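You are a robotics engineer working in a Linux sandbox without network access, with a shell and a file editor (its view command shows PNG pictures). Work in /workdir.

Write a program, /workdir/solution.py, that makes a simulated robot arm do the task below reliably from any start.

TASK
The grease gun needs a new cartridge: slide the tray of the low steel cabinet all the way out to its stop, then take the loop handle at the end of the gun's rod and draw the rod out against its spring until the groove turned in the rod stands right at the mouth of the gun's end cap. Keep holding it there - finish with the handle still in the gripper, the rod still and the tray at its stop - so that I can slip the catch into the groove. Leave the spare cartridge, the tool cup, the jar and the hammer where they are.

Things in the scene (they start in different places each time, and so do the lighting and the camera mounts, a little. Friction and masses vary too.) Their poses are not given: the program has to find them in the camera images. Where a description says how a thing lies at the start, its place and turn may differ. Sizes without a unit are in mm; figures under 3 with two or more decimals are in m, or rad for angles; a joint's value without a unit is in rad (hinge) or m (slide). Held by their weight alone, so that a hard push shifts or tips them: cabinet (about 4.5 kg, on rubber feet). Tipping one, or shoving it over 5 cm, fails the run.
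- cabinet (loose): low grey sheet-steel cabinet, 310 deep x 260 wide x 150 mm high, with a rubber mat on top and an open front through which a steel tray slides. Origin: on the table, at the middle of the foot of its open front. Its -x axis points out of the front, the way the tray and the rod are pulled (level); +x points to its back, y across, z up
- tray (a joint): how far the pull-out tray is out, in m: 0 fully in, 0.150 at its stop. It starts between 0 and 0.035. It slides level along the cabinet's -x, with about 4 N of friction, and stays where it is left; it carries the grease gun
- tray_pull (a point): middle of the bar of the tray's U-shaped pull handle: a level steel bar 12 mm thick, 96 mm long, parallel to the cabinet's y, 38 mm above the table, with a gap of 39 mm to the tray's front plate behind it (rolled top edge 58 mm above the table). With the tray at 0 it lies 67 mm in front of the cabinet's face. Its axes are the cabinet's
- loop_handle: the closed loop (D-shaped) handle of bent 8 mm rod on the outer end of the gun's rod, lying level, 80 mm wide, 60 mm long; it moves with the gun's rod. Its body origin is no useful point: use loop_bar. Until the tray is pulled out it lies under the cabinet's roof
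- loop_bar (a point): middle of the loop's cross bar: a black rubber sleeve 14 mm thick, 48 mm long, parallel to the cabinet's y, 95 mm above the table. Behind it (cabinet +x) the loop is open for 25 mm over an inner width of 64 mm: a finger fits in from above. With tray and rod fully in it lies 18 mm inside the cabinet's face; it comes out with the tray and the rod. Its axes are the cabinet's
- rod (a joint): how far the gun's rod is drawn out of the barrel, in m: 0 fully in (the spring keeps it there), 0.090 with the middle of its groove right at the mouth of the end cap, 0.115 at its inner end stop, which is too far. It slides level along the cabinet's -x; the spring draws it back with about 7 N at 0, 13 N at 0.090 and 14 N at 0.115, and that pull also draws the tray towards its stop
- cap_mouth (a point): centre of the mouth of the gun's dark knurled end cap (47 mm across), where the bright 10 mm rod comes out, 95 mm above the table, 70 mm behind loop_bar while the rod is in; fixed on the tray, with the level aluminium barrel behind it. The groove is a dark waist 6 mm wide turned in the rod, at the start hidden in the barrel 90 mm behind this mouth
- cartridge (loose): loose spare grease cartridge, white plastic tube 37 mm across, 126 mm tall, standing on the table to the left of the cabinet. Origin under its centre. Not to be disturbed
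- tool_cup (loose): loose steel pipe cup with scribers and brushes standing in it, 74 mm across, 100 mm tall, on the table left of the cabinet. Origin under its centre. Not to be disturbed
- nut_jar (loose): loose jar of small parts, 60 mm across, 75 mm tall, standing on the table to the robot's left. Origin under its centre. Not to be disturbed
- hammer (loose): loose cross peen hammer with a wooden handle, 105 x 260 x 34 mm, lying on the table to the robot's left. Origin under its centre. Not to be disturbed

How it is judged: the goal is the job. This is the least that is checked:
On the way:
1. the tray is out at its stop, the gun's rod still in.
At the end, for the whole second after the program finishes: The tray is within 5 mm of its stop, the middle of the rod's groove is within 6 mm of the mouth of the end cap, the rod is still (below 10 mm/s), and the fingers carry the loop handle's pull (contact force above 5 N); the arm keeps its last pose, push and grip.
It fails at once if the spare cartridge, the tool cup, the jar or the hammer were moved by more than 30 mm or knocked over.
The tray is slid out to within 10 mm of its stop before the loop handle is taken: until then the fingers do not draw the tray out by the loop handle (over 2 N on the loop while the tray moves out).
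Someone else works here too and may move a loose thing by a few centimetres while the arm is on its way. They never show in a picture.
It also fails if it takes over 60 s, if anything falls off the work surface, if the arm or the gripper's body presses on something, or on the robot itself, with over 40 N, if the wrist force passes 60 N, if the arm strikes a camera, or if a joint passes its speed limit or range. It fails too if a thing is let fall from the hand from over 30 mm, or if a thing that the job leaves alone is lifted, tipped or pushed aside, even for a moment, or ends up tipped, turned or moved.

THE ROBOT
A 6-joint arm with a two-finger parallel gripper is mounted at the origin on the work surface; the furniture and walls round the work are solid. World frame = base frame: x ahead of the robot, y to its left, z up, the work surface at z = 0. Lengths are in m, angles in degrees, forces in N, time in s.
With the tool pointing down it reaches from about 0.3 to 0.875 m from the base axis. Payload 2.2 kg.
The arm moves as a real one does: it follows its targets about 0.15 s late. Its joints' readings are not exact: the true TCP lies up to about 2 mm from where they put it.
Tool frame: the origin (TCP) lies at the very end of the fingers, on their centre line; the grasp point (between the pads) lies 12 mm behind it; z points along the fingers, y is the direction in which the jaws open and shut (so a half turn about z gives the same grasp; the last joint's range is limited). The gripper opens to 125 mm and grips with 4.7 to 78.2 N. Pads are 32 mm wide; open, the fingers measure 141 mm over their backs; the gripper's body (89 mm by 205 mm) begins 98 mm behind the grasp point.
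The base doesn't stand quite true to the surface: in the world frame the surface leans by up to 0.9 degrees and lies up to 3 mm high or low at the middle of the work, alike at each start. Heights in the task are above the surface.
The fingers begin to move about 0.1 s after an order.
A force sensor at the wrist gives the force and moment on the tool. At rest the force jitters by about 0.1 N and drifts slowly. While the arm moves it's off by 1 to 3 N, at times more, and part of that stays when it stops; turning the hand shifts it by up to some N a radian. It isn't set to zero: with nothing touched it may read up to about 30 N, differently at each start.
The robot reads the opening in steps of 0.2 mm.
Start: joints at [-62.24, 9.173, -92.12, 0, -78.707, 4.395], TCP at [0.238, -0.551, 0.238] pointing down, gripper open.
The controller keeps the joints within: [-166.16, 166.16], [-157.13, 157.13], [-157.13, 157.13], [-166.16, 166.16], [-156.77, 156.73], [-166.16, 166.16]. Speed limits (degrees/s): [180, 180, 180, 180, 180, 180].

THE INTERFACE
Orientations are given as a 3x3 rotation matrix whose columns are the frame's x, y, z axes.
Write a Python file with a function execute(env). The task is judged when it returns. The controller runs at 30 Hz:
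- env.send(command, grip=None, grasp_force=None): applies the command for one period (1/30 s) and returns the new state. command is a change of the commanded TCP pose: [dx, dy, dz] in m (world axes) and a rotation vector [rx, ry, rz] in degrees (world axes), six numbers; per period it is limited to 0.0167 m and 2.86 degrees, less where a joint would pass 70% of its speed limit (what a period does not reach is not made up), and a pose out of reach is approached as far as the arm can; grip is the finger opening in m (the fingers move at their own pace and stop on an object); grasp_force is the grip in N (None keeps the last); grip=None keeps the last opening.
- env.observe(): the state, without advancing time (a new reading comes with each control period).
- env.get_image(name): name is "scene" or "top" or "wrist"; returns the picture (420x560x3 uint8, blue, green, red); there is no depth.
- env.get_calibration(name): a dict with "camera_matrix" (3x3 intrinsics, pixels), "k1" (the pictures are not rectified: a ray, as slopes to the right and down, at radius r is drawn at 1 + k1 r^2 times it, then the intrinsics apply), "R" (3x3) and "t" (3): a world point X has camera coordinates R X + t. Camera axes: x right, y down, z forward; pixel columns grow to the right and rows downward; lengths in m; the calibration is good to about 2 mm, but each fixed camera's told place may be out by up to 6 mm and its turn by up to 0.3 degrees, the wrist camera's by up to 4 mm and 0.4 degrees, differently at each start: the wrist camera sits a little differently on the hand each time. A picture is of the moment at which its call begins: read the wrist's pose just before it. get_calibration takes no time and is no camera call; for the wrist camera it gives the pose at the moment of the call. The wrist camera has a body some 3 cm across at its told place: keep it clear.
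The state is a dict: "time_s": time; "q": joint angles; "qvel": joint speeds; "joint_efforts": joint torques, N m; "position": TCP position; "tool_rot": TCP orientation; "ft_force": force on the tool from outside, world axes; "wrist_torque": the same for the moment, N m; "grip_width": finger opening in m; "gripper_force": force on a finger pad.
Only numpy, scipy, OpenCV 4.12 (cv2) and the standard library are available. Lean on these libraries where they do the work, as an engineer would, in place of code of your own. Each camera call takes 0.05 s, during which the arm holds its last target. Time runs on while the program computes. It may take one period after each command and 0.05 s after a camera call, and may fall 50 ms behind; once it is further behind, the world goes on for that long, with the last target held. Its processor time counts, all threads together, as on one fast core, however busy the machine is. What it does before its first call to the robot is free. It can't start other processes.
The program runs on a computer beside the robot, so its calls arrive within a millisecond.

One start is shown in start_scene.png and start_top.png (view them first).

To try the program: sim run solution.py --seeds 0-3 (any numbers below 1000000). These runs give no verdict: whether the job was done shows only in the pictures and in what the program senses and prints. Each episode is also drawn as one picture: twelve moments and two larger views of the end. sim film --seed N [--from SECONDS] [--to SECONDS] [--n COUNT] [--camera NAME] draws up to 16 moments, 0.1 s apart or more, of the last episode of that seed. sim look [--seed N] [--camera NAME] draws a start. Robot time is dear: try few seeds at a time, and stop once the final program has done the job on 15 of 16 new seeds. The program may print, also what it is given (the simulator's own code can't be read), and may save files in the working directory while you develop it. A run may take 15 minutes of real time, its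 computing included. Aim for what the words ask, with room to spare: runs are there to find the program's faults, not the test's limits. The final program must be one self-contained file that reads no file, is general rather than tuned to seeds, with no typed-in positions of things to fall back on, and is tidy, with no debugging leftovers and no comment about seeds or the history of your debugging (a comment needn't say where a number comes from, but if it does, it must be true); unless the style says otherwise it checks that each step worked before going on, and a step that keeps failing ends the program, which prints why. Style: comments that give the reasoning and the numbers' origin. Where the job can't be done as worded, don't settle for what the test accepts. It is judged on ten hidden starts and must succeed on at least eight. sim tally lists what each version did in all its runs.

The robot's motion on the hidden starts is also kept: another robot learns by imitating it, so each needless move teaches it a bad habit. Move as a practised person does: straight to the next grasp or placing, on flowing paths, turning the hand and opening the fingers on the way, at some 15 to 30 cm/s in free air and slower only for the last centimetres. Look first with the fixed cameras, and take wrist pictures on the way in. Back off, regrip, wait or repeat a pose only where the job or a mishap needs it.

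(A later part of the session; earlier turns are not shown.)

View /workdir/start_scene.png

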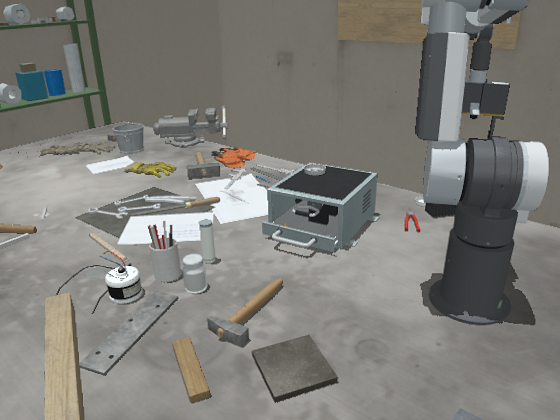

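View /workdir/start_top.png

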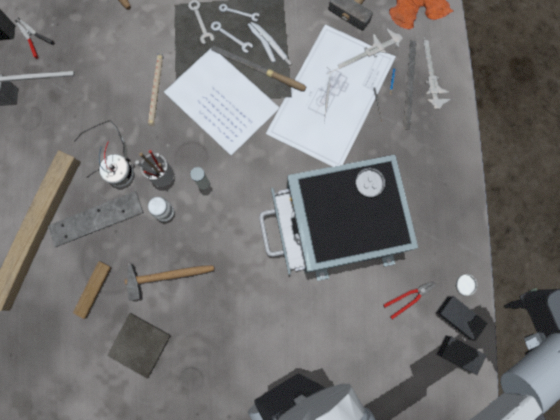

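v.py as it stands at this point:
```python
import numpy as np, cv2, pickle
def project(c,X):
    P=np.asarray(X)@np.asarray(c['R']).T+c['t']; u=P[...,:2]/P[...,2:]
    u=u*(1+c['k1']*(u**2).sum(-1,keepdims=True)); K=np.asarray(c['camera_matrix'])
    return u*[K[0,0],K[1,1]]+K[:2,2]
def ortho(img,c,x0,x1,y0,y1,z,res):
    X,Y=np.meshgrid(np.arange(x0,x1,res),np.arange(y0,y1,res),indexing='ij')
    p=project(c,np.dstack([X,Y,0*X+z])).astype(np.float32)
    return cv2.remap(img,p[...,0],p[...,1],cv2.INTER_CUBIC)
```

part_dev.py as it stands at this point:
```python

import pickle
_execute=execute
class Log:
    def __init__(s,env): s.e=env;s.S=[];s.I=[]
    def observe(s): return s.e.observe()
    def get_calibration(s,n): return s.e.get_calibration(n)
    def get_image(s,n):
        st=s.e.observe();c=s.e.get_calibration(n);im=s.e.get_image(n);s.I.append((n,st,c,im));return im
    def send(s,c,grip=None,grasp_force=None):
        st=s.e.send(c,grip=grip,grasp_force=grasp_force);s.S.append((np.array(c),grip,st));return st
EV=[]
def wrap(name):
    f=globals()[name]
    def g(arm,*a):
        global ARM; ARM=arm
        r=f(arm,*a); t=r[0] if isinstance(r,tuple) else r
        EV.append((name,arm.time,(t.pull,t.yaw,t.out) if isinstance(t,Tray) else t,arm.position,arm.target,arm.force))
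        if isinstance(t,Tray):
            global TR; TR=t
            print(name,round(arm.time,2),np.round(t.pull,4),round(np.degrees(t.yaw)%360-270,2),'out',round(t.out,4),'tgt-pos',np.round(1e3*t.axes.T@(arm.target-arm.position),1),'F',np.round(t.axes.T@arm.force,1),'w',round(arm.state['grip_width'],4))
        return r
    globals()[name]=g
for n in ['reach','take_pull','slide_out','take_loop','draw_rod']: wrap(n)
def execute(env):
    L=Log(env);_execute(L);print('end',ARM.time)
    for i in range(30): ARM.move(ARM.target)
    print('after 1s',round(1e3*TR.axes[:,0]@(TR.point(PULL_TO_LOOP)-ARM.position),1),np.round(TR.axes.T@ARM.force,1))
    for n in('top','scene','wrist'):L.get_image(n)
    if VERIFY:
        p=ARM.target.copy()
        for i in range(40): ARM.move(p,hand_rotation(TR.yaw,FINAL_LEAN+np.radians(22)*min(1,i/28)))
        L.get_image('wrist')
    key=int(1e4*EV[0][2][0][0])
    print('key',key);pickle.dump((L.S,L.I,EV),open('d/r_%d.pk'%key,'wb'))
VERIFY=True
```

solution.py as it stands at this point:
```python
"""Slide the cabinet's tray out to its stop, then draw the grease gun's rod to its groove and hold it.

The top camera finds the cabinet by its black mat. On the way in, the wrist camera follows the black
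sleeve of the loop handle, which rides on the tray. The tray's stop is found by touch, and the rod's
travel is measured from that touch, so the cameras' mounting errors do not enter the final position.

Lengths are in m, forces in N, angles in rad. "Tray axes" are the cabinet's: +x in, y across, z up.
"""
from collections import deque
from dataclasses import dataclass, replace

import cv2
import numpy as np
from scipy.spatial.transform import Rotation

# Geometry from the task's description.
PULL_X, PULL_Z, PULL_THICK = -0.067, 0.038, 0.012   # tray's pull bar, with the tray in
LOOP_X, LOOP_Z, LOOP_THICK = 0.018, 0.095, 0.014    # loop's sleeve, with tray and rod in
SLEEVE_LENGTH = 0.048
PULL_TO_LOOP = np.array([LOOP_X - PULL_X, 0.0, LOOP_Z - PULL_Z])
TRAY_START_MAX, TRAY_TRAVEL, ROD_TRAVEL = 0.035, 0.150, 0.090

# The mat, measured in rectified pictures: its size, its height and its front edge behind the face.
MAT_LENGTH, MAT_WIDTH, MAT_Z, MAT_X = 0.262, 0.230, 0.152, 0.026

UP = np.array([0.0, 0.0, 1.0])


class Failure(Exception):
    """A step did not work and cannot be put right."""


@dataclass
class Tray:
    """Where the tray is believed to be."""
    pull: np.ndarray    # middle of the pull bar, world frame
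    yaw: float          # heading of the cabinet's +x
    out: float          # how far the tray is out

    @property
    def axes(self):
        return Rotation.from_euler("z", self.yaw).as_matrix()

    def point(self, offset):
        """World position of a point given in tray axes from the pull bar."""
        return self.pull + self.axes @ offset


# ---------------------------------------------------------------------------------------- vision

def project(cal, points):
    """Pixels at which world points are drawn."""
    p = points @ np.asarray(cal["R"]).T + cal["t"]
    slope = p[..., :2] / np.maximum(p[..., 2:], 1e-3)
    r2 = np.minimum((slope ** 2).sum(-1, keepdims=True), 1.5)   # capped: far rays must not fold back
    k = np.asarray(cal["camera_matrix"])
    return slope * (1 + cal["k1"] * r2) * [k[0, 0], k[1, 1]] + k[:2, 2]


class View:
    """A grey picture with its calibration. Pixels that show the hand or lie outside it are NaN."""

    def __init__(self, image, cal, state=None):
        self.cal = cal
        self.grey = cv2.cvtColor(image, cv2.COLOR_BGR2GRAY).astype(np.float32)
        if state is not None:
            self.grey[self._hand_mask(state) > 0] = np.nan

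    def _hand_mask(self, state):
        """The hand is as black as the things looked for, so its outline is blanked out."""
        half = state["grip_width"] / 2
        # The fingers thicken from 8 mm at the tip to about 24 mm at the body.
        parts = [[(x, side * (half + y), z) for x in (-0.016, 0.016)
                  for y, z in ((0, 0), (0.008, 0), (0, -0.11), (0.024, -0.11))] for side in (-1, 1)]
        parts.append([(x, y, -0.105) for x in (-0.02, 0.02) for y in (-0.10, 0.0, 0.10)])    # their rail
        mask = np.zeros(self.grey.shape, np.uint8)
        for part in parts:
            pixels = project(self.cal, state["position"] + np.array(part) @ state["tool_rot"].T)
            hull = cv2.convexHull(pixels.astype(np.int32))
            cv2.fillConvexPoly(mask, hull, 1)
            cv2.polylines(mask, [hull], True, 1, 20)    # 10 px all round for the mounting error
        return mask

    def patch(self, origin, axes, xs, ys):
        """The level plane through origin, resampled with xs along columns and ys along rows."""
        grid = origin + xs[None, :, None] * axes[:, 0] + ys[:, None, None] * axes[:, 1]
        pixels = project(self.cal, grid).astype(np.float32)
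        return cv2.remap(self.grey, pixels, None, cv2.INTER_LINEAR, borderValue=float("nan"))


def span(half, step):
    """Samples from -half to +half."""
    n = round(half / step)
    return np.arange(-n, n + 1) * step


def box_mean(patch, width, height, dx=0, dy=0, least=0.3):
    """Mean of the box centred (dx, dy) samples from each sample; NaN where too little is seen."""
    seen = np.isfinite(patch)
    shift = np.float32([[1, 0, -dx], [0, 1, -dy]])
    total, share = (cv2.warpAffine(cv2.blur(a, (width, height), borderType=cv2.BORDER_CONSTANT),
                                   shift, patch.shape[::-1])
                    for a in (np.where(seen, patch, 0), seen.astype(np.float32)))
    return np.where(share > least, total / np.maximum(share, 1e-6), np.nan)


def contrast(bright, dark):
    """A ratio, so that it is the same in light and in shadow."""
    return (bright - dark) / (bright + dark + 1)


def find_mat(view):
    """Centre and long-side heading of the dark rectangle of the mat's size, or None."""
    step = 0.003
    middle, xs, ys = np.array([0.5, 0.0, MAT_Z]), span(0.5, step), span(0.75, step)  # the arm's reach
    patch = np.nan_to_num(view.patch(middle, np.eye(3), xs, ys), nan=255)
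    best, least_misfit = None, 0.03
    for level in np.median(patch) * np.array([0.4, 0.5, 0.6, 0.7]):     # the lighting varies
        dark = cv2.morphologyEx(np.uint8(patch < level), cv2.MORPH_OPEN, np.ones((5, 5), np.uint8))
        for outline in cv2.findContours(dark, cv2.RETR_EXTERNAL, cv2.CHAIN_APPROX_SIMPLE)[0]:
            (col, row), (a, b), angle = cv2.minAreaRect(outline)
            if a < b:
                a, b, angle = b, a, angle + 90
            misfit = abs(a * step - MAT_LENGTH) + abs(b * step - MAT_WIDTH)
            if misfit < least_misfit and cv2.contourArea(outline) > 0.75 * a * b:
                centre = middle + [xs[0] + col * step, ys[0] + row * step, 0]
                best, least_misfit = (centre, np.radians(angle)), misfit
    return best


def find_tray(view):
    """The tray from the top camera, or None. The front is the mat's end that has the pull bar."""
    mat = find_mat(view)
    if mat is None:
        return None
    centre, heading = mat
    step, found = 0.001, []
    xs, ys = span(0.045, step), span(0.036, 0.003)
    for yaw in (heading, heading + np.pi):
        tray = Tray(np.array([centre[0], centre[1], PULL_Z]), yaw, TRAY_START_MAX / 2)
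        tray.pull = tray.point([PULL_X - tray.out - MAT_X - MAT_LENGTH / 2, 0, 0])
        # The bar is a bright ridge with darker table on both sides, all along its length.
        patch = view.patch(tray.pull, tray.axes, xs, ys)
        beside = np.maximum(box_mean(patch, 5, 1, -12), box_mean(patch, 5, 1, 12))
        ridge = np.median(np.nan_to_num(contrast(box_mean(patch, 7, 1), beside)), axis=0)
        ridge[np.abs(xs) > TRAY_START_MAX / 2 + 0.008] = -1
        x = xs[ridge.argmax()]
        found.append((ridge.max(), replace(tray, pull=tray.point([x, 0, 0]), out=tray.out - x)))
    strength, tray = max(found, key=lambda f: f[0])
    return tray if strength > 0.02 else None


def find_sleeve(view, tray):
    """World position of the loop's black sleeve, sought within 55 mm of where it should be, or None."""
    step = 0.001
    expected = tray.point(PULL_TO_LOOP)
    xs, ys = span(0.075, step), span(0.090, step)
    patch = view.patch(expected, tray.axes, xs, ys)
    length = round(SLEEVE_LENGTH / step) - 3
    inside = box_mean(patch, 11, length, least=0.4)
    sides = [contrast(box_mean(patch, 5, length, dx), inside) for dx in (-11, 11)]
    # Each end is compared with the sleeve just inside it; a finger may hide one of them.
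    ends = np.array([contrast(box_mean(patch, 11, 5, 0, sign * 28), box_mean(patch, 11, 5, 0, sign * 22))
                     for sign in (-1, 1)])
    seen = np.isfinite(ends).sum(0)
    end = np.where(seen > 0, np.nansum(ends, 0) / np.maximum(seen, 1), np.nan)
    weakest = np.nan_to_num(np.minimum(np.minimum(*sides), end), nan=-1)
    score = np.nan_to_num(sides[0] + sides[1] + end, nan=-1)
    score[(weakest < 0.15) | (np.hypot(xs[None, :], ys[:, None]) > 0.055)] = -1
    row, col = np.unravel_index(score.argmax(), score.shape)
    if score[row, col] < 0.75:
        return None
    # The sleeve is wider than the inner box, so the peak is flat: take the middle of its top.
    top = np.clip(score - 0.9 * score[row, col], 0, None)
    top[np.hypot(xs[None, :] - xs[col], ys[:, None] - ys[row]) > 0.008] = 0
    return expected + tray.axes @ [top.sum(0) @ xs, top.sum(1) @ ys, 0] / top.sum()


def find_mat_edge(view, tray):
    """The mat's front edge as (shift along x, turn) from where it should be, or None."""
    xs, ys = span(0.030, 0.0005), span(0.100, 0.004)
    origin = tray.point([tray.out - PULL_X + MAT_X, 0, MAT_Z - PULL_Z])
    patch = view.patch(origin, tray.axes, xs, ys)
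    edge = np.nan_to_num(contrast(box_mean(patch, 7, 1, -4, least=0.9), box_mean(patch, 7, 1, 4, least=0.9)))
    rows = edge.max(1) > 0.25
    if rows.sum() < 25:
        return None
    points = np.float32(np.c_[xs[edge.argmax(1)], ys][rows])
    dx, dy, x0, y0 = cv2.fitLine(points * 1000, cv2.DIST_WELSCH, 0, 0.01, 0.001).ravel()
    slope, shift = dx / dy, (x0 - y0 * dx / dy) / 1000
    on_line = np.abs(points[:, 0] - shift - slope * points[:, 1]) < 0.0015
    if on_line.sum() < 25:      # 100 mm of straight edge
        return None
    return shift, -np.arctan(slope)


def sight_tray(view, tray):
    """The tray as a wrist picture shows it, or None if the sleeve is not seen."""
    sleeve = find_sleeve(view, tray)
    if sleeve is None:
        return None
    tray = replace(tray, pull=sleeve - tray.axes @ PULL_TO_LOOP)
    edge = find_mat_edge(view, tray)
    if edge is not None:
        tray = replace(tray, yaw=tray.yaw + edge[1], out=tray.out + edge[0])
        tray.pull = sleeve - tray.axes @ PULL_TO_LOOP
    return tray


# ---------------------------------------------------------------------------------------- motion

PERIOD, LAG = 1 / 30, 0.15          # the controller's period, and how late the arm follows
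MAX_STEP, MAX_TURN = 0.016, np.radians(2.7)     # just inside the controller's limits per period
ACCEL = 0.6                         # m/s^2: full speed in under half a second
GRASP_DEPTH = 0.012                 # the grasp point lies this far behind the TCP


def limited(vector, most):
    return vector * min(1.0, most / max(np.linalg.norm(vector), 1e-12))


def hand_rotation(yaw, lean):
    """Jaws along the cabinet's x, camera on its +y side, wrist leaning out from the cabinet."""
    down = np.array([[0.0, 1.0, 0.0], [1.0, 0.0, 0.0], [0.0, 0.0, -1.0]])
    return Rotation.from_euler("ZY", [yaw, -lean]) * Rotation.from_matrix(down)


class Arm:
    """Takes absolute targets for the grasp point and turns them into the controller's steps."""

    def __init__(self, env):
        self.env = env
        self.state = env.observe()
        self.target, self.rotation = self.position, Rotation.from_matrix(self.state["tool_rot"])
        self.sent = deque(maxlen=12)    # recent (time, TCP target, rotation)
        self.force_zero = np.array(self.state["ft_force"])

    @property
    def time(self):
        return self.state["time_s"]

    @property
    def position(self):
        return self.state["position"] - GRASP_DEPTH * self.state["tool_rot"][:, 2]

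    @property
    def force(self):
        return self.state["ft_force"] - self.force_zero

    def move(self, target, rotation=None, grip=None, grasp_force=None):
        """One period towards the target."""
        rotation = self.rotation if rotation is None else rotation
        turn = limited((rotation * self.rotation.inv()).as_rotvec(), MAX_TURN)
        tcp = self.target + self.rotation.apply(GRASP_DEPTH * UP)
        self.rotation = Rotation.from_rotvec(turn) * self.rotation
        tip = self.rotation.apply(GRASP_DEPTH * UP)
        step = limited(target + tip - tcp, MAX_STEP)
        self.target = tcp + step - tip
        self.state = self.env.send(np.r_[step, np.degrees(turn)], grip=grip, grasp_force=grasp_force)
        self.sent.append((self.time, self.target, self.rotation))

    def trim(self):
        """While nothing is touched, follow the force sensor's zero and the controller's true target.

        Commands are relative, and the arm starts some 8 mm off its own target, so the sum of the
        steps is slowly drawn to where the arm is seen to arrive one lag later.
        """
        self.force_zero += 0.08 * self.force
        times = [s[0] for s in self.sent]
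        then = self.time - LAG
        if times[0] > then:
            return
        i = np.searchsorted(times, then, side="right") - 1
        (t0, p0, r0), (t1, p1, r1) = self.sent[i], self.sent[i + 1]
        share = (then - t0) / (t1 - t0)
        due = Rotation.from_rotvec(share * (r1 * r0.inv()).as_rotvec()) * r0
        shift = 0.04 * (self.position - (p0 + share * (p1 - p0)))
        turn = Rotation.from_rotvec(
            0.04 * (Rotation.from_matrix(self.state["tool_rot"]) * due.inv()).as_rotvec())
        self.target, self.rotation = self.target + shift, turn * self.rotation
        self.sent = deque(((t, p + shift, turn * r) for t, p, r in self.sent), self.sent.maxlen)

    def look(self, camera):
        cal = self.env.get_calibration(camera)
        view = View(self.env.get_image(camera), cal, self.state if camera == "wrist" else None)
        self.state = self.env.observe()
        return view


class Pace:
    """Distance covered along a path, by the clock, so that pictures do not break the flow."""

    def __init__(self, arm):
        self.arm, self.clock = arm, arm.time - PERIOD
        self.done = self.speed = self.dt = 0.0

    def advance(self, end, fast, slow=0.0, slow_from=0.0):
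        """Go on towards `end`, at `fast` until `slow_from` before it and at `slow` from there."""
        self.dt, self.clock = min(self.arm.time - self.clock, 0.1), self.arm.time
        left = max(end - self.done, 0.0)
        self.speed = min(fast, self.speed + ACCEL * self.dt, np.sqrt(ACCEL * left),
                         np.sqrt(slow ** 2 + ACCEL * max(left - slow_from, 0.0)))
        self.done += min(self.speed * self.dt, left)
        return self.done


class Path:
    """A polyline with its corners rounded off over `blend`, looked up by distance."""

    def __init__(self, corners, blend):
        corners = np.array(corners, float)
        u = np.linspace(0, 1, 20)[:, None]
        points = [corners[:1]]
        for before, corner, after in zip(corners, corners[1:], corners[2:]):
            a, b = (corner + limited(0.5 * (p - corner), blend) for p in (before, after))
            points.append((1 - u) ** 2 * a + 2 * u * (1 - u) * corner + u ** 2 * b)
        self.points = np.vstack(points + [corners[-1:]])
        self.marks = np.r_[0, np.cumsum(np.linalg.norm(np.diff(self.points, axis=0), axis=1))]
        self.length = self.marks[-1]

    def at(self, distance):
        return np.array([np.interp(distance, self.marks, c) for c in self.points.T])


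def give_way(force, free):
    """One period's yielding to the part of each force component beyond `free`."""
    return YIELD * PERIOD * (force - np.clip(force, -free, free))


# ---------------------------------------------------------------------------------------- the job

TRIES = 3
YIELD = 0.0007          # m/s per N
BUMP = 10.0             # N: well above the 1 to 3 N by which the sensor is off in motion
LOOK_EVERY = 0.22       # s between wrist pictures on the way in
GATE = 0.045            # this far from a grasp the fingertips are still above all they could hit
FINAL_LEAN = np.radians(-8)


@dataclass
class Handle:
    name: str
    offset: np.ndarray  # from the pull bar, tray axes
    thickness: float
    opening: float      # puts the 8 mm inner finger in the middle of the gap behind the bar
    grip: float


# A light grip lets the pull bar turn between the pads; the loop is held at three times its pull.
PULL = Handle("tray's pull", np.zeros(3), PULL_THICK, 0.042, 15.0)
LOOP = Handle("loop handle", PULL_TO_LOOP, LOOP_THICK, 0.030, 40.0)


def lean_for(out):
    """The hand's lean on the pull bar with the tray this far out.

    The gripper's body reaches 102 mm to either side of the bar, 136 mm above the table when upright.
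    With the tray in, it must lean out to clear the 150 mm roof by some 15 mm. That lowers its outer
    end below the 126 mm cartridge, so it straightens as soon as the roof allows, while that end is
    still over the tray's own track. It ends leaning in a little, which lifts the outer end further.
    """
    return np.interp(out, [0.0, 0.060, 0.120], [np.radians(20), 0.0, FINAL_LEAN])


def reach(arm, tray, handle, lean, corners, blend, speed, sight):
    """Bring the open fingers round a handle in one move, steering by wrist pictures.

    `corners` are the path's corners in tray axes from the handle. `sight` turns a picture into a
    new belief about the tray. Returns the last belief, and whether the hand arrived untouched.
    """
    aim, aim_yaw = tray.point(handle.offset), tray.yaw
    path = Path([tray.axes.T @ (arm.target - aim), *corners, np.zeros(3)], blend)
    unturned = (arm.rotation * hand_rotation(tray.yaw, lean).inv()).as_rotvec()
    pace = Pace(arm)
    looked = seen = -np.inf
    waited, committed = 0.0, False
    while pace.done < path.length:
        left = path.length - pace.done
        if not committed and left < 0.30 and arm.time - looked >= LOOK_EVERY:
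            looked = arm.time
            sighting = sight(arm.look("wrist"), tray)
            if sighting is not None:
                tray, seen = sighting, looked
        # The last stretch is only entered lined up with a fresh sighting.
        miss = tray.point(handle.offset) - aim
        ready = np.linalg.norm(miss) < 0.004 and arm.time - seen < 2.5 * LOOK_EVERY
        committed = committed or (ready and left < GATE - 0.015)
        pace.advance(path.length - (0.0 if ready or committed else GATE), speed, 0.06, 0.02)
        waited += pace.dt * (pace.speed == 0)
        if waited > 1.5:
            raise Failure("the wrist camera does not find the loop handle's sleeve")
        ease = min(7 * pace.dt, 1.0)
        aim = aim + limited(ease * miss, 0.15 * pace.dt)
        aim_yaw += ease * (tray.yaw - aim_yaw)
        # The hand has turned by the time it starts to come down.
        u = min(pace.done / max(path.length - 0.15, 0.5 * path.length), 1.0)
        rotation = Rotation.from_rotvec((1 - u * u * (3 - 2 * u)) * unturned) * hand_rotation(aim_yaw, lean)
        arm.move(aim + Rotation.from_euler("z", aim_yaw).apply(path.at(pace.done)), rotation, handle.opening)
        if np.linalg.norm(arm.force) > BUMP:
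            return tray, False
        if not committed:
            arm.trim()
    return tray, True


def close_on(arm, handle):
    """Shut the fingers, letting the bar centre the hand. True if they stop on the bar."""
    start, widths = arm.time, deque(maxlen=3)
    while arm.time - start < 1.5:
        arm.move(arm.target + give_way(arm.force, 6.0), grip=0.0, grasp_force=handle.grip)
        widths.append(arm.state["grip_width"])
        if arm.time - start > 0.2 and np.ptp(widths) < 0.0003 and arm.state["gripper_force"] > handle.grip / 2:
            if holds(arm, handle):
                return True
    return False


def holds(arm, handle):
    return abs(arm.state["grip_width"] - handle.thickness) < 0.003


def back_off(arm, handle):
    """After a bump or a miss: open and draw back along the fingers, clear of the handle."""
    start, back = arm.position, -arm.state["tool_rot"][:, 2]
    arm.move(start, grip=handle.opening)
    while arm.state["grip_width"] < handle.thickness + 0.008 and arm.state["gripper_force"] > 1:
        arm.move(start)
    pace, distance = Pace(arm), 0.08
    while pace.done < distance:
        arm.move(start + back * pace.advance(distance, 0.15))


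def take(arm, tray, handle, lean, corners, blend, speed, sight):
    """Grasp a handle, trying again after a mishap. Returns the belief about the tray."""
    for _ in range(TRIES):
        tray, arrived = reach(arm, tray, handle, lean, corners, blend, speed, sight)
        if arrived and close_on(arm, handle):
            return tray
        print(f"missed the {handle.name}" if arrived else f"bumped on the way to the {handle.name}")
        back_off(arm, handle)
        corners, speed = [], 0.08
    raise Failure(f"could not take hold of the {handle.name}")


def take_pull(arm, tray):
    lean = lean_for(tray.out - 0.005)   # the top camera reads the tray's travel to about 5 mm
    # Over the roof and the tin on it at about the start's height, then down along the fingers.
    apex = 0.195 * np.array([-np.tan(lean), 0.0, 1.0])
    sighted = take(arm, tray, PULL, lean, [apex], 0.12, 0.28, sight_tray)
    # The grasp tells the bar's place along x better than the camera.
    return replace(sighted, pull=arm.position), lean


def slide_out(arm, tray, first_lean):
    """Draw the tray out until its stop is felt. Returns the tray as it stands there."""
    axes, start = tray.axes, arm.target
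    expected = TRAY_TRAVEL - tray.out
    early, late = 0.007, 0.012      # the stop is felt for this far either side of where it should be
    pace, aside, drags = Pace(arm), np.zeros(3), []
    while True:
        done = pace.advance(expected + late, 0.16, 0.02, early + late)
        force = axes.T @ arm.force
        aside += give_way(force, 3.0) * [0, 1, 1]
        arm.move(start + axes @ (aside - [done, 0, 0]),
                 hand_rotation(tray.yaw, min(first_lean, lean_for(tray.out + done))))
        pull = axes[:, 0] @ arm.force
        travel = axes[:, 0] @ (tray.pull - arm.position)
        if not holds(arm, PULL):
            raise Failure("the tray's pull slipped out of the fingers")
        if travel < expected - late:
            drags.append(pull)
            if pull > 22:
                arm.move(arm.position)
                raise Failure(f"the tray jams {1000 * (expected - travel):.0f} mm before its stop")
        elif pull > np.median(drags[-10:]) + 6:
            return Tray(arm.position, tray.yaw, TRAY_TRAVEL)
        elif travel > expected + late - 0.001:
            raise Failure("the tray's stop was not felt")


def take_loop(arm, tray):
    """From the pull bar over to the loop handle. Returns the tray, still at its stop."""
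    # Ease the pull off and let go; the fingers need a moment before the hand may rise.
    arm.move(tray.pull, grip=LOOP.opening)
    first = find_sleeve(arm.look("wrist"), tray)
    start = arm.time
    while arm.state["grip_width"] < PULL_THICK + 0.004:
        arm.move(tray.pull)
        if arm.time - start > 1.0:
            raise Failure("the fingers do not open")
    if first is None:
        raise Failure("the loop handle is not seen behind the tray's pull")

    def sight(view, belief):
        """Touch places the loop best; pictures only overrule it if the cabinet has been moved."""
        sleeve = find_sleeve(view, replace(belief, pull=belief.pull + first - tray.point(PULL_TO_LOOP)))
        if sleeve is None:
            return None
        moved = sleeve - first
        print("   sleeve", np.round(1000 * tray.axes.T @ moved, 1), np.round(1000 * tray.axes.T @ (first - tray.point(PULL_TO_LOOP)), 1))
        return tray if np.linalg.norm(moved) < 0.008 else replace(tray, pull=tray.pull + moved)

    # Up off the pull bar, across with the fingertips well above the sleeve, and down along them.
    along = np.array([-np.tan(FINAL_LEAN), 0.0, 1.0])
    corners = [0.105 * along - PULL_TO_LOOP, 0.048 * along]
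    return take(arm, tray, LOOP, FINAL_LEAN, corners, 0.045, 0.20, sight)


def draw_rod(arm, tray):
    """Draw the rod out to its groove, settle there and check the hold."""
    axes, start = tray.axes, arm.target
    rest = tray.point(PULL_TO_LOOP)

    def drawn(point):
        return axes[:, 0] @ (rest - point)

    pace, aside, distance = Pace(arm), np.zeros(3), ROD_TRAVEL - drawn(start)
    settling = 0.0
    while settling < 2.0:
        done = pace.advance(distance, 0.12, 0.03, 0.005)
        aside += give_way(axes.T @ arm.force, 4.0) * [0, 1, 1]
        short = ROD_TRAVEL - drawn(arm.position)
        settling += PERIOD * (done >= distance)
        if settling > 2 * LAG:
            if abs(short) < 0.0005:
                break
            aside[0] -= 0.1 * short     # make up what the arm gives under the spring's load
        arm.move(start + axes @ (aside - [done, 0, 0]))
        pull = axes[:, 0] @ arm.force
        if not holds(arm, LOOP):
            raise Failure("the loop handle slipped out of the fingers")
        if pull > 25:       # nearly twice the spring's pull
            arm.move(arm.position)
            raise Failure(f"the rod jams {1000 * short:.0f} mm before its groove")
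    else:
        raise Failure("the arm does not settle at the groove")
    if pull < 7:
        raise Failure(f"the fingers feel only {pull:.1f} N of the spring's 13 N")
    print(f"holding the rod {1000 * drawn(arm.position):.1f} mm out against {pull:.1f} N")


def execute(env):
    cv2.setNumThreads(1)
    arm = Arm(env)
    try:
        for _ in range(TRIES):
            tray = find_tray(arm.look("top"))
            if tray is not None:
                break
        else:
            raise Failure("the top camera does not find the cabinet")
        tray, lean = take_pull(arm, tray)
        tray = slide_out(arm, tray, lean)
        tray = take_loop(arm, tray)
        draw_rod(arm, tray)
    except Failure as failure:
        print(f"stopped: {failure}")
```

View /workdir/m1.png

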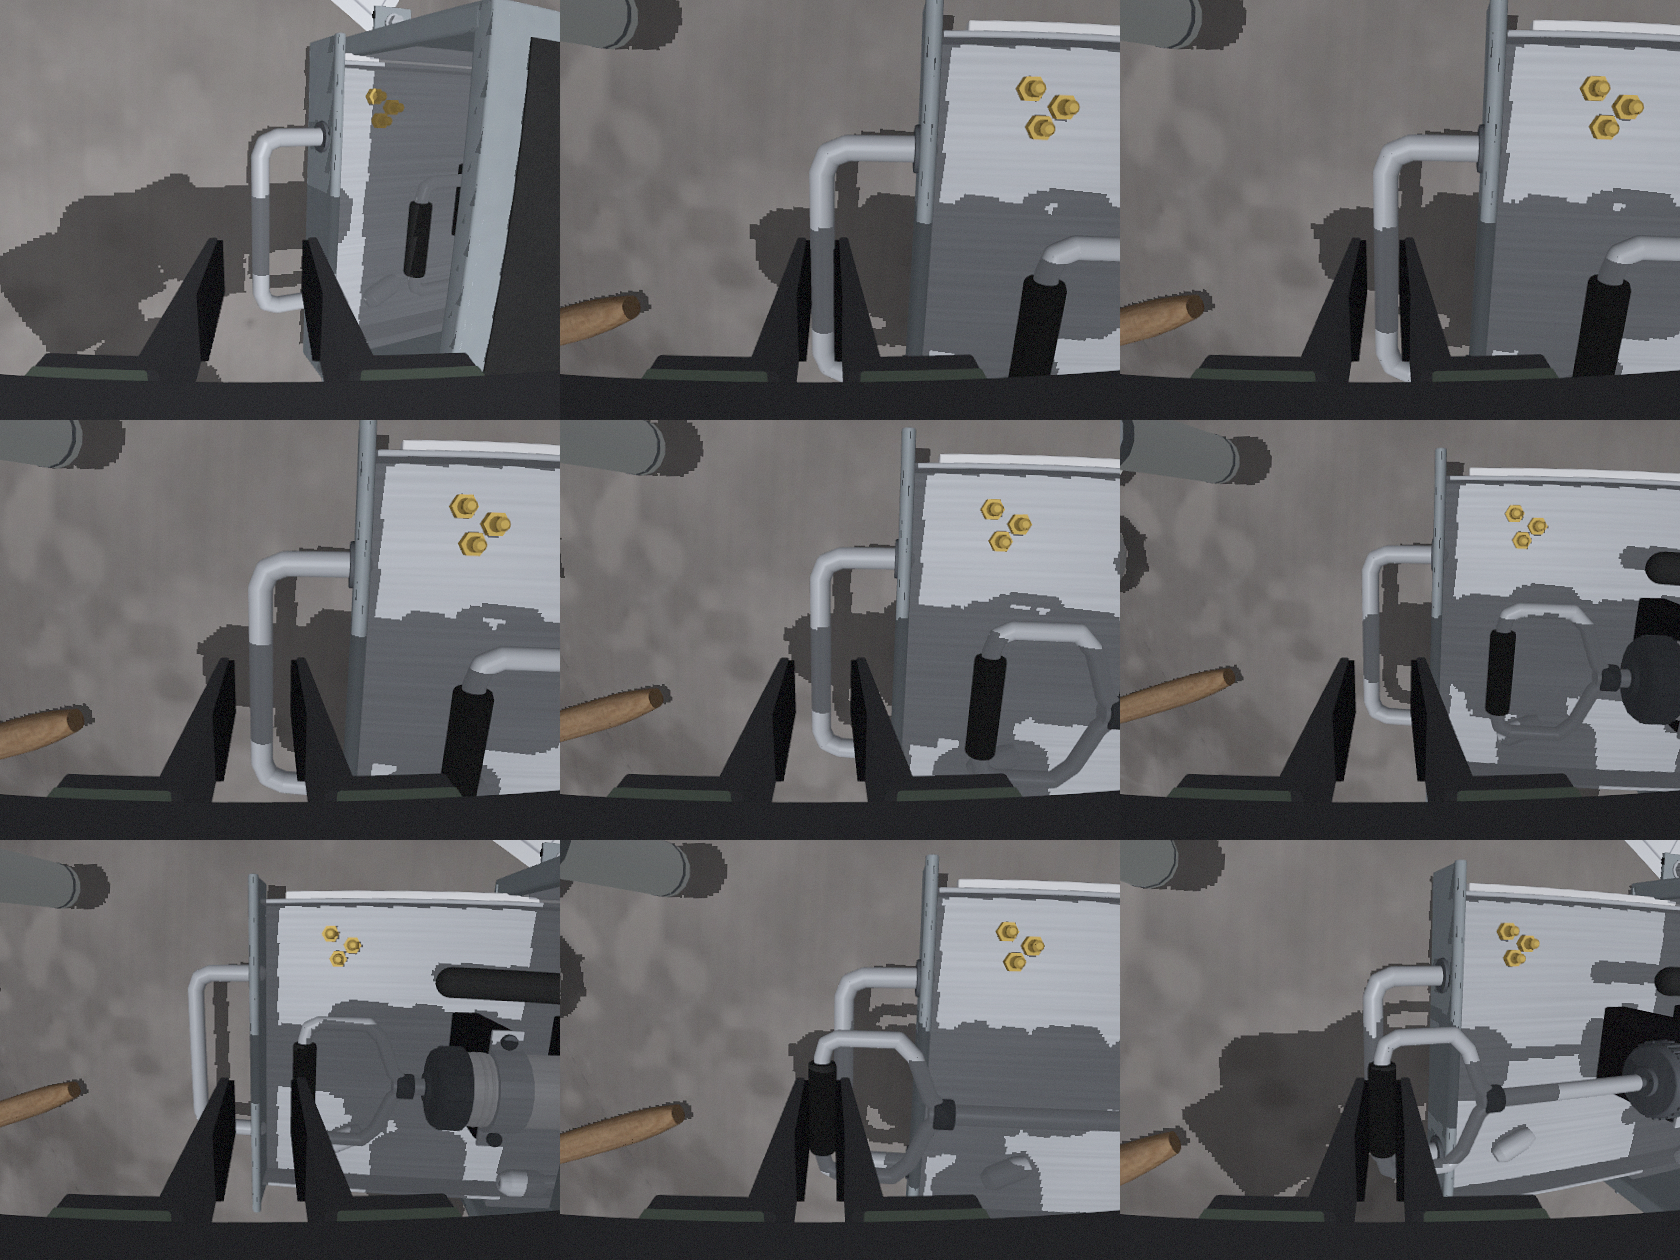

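```bash
cd /workdir; cat > lag.py <<'E'
import sys,pickle,numpy as np,cv2
from v import project
from scipy.spatial.transform import Rotation as Ro
np.set_printoptions(precision=1,suppress=True,linewidth=200)
S,I,EV=pickle.load(open('d/r_5630.pk','rb'))
t=np.array([s[2]['time_s'] for s in S]);C=np.cumsum([s[0][:3] for s in S],0)+I[0][1]['position'];P=np.array([s[2]['position'] for s in S])
for lag in (.10,.117,.133,.15):
    E=P-np.array([np.interp(t-lag,t,c) for c in C.T]).T
    print(lag,[1e3*E[(t>a)&(t<b)].mean(0) for a,b in((.7,1.3),(1.3,2.1),(2.1,2.8),(2.8,3.4),(3.4,3.75),(3.88,3.95),(6.6,7),(7,7.5),(7.5,7.9),(8.02,8.08))])
E
python3 lag.py
cat > gr.py <<'E'
import sys,pickle,numpy as np,cv2
from v import project
from scipy.spatial.transform import Rotation as Ro
T=[]
for k in sys.argv[1:]:
    S,I,EV=pickle.load(open('d/r_%s.pk'%k,'rb'));n,s,c,im=I[-1]
    e=[e for e in EV if e[0]=='slide_out'][0];A=Ro.from_euler('z',e[2][1]).as_matrix()
    o=e[2][0]+A@[.155,0,.057]
    Y,X=np.meshgrid(np.arange(.02,-.02,-.0001),np.arange(-.03,.02,.0001),indexing='ij')
    p=project(c,o+X[...,None]*A[:,0]+Y[...,None]*A[:,1]).astype(np.float32)
    z=cv2.remap(im,p[...,0],p[...,1],cv2.INTER_CUBIC);z=(255*(z/255.)**.6).astype(np.uint8)
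    for x in range(0,500,50):z[:10,x]=(0,0,255)
    cv2.putText(z,k,(5,390),0,.7,(0,255,255),2);T.append(z)
while len(T)%3:T.append(0*T[0])
cv2.imwrite('m2.png',np.vstack([np.hstack(T[i:i+3]) for i in range(0,len(T),3)]))
E
python3 gr.py 5630
```

View /workdir/m2.png

```text
0.1 [array([ -3. , -13. ,   6.7]), array([ -3.7, -13. ,   6.7]), array([ -5. , -12.8,   8.7]), array([ 1.2,  1.1, 15.8]), array([ 1.8, -2.9,  9. ]), array([ 1.3, -4.8,  6.2]), array([ 1.1, -2.6, -2.3]), array([1.8, 2.2, 4.9]), array([ 1.8, -5.1,  8.8]), array([ 1.3, -5.2,  6.2])]
0.117 [array([-0.7, -8.8,  6.5]), array([-1.3, -8.9,  6.6]), array([-3. , -9.7,  7.3]), array([ 1.3, -0. , 12.7]), array([ 1.8, -3.3,  8. ]), array([ 1.3, -4.8,  6.2]), array([ 1.1, -3.3,  0.9]), array([ 2. , -0.2,  4.9]), array([ 1.8, -4.9,  7.7]), array([ 1.3, -5.2,  6.2])]
0.133 [array([ 1.5, -5. ,  6.4]), array([ 0.9, -5. ,  6.5]), array([-1. , -6.4,  6. ]), array([ 1.4, -1.1,  9.6]), array([ 1.9, -3.7,  7. ]), array([ 1.3, -4.8,  6.2]), array([ 1.2, -3.8,  3.8]), array([ 2.1, -2.6,  5.1]), array([ 1.8, -4.8,  6.6]), array([ 1.3, -5.2,  6.2])]
0.15 [array([ 3.8, -0.9,  6.2]), array([ 3.2, -0.9,  6.4]), array([ 1.1, -3.1,  4.7]), array([ 1.6, -2.2,  6.4]), array([ 1.9, -4.1,  5.9]), array([ 1.3, -4.8,  6.1]), array([ 1.3, -4.4,  6.8]), array([ 2.3, -5.1,  5.4]), array([ 1.8, -4.7,  5.4]), array([ 1.3, -5.2,  6.1])]
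```

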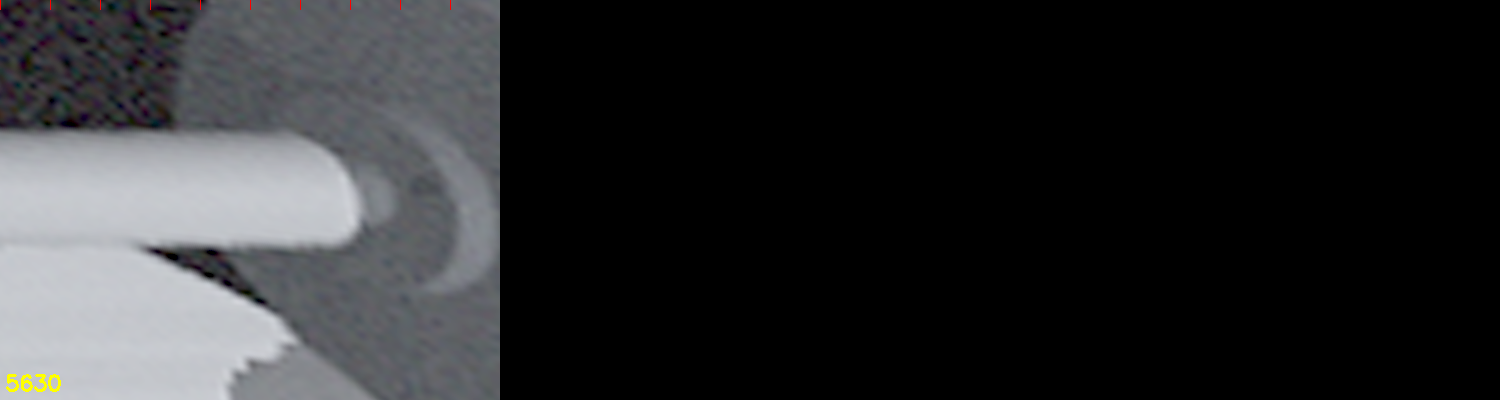

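```bash
cd /workdir; python3 - <<'E'
s=open('part_motion.py').read()
def rep(a,b):
    global s
    assert s.count(a)==1,a
    s=s.replace(a,b)
rep("PERIOD, LAG = 1 / 30, 0.15          # the controller's period, and how late the arm follows",
"""PERIOD, PICTURE_TIME = 1 / 30, 0.05
LAG = 0.135                         # measured: how long after a period's end the arm reaches its target
GIVE = 0.00055                      # m/N, measured: how far a level pull holds the arm off its target""")
rep('''    def advance(self, end, fast, slow=0.0, slow_from=0.0):
        """Go on towards `end`, at `fast` until `slow_from` before it and at `slow` from there."""
        self.dt, self.clock = min(self.arm.time - self.clock, 0.1), self.arm.time
''','''    def advance(self, end, fast, slow=0.0, slow_from=0.0, lead=0.0):
        """Go on towards `end`, at `fast` until `slow_from` before it and at `slow` from there.

        `lead` runs that many seconds ahead, for a target that is about to be held.
        """
        now = self.arm.time + lead
        self.dt, self.clock = min(now - self.clock, 0.1), now
''')
a=s.index("    looked = seen = -np.inf");b=s.index("def close_on")
s=s[:a]+'''    looked = seen = -np.inf
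    waited, committed = 0.0, False
    while pace.done < path.length:
        left = path.length - pace.done
        # The last stretch is only entered lined up with a fresh sighting.
        miss = tray.point(handle.offset) - aim
        ready = np.linalg.norm(miss) < 0.004 and arm.time - seen < 2.5 * LOOK_EVERY
        committed = committed or (ready and left < 0.5 * GATE)
        look = not committed and left < handle.in_view and arm.time - looked >= LOOK_EVERY
        pace.advance(path.length - (0.0 if ready or committed else GATE), speed, 0.06, 0.015,
                     lead=look * PICTURE_TIME / 2)
        waited += pace.dt * (pace.speed == 0)
        if waited > 1.5:
            raise Failure("the wrist camera does not find the loop handle's sleeve")
        ease = min(7 * pace.dt, 1.0)
        aim = aim + limited(ease * miss, 0.15 * pace.dt)
        aim_yaw += ease * (tray.yaw - aim_yaw)
        # The hand has turned by the time it starts to come down.
        u = min(pace.done / max(path.length - 0.15, 0.5 * path.length), 1.0)
        rotation = Rotation.from_rotvec((1 - u * u * (3 - 2 * u)) * unturned) * hand_rotation(aim_yaw, lean)
        arm.move(aim + Rotation.from_euler("z", aim_yaw).apply(path.at(pace.done)), rotation, handle.opening)
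        if np.linalg.norm(arm.force) > BUMP:
            return tray, False
        if not committed:
            arm.rezero_force()
        if left > handle.in_view and pace.done > 0.05:
            arm.trim_target()
        if look:
            looked = arm.time
            sighting = sight(arm.look("wrist"), tray)
            if sighting is not None:
                tray, seen = sighting, looked
    return tray, True


'''+s[b:]
a=s.index("    def trim(self)");b=s.index("        times = [s[0]")
s=s[:a]+'''    def rezero_force(self):
        """While nothing is touched, follow the sensor's zero, which shifts as the hand turns."""
        self.force_zero += 0.08 * self.force

    def trim_target(self):
        """In steady free motion, find the controller's true target.

        Commands are relative, and the arm starts some 8 mm off its own target, so the sum of the
        steps is slowly drawn to where the arm is seen to arrive one lag later.
        """
'''+s[b:]
s=s.replace("0.04 * (","0.1 * (")
rep("    grip: float\n","    grip: float\n    in_view: float      # wrist pictures are worth taking from this far before the grasp\n")
rep("0.042, 15.0)","0.042, 15.0, 0.22)");rep("0.030, 40.0)","0.030, 40.0, 0.14)")
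a=s.index("def take_loop");b=s.index("    # Up off the pull bar")
s=s[:a]+'''def take_loop(arm, tray):
    """From the pull bar over to the loop handle. Returns the tray, still at its stop."""
    # Ease the pull off and let go; the fingers need a moment before the hand may rise.
    start = arm.time
    while arm.state["grip_width"] < PULL_THICK + 0.001:
        arm.move(arm.target + 0.6 * (tray.pull - arm.target), grip=LOOP.opening)
        if arm.time - start > 1.0:
            raise Failure("the fingers do not open")

    def sight(view, belief):
        """Touch places the loop best; a picture only overrules it if the cabinet has been moved."""
        sleeve = find_sleeve(view, belief)
        if sleeve is None:
            return belief
        moved = sleeve - tray.point(PULL_TO_LOOP)
        print("   sleeve", np.round(1000 * tray.axes.T @ moved, 1))
        return tray if np.linalg.norm(moved) < 0.012 else replace(tray, pull=tray.pull + moved)

'''+s[b:]
a=s.index("    pace, aside, distance = Pace(arm)");b=s.index("        pull = axes[:, 0] @ arm.force\n        if not holds(arm, LOOP)")
s=s[:a]+'''    pace, aside = Pace(arm), np.zeros(3)
    distance = ROD_TRAVEL - drawn(start) + GIVE * SPRING_PULL
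    settling, before = 0.0, arm.position
    while settling < 2.0:
        done = pace.advance(distance, 0.13)
        aside += give_way(axes.T @ arm.force, 4.0) * [0, 1, 1]
        short = ROD_TRAVEL - drawn(arm.position)
        speed, before = np.linalg.norm(arm.position - before) / PERIOD, arm.position
        settling += PERIOD * (done >= distance)
        if settling > LAG:
            if abs(short) < 0.0008 and speed < 0.004:
                break
            # Make up the rest of the arm's give, less what it is already on its way to do.
            aside[0] -= 0.15 * (short - np.sign(short) * min(speed * LAG, abs(short)))
        arm.move(start + axes @ (aside - [done, 0, 0]))
'''+s[b:]
rep("FINAL_LEAN = np","SPRING_PULL = 13.0      # N at the groove\nFINAL_LEAN = np")
rep("    expected = TRAY_TRAVEL - tray.out\n","    expected = TRAY_TRAVEL - tray.out\n    stretch = GIVE * 4.0            # under the tray's friction\n")
rep("pace.advance(expected + late, 0.16, 0.02, early + late)","pace.advance(expected + stretch + late + GIVE * 8.0, 0.16, 0.03, early + late + GIVE * 8.0)")
rep("early, late = 0.007, 0.012 ","early, late = 0.003, 0.012 ")
rep("elif travel > expected + late - 0.001:","elif travel > expected + late or done - travel < 0 :")
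open('part_motion.py','w').write(s)
d=open('part_dev.py').read()
d=d.replace("        L.get_image('wrist')\n","""        L.get_image('wrist');print('tilted',round(1e3*TR.axes[:,0]@(TR.point(PULL_TO_LOOP)-ARM.position),1))
        if VERIFY==2:
          for r in (.093,.090,.088,.086,.084,.080,.04,.005,-.0):
            for i in range(45):
                e=r-TR.axes[:,0]@(TR.point(PULL_TO_LOOP)-ARM.position)
                ARM.move(ARM.target-TR.axes[:,0]*np.clip(.1*e,-.002,.002))
            L.get_image('wrist');print(r,round(1e3*TR.axes[:,0]@(TR.point(PULL_TO_LOOP)-ARM.position),1),TR.axes[:,0]@ARM.force)
""").replace("VERIFY=True","VERIFY=2")
open('part_dev.py','w').write(d)
E
grep -n "done - travel" part_motion.py
```

```text
286:        elif travel > expected + late or done - travel < 0 :
```

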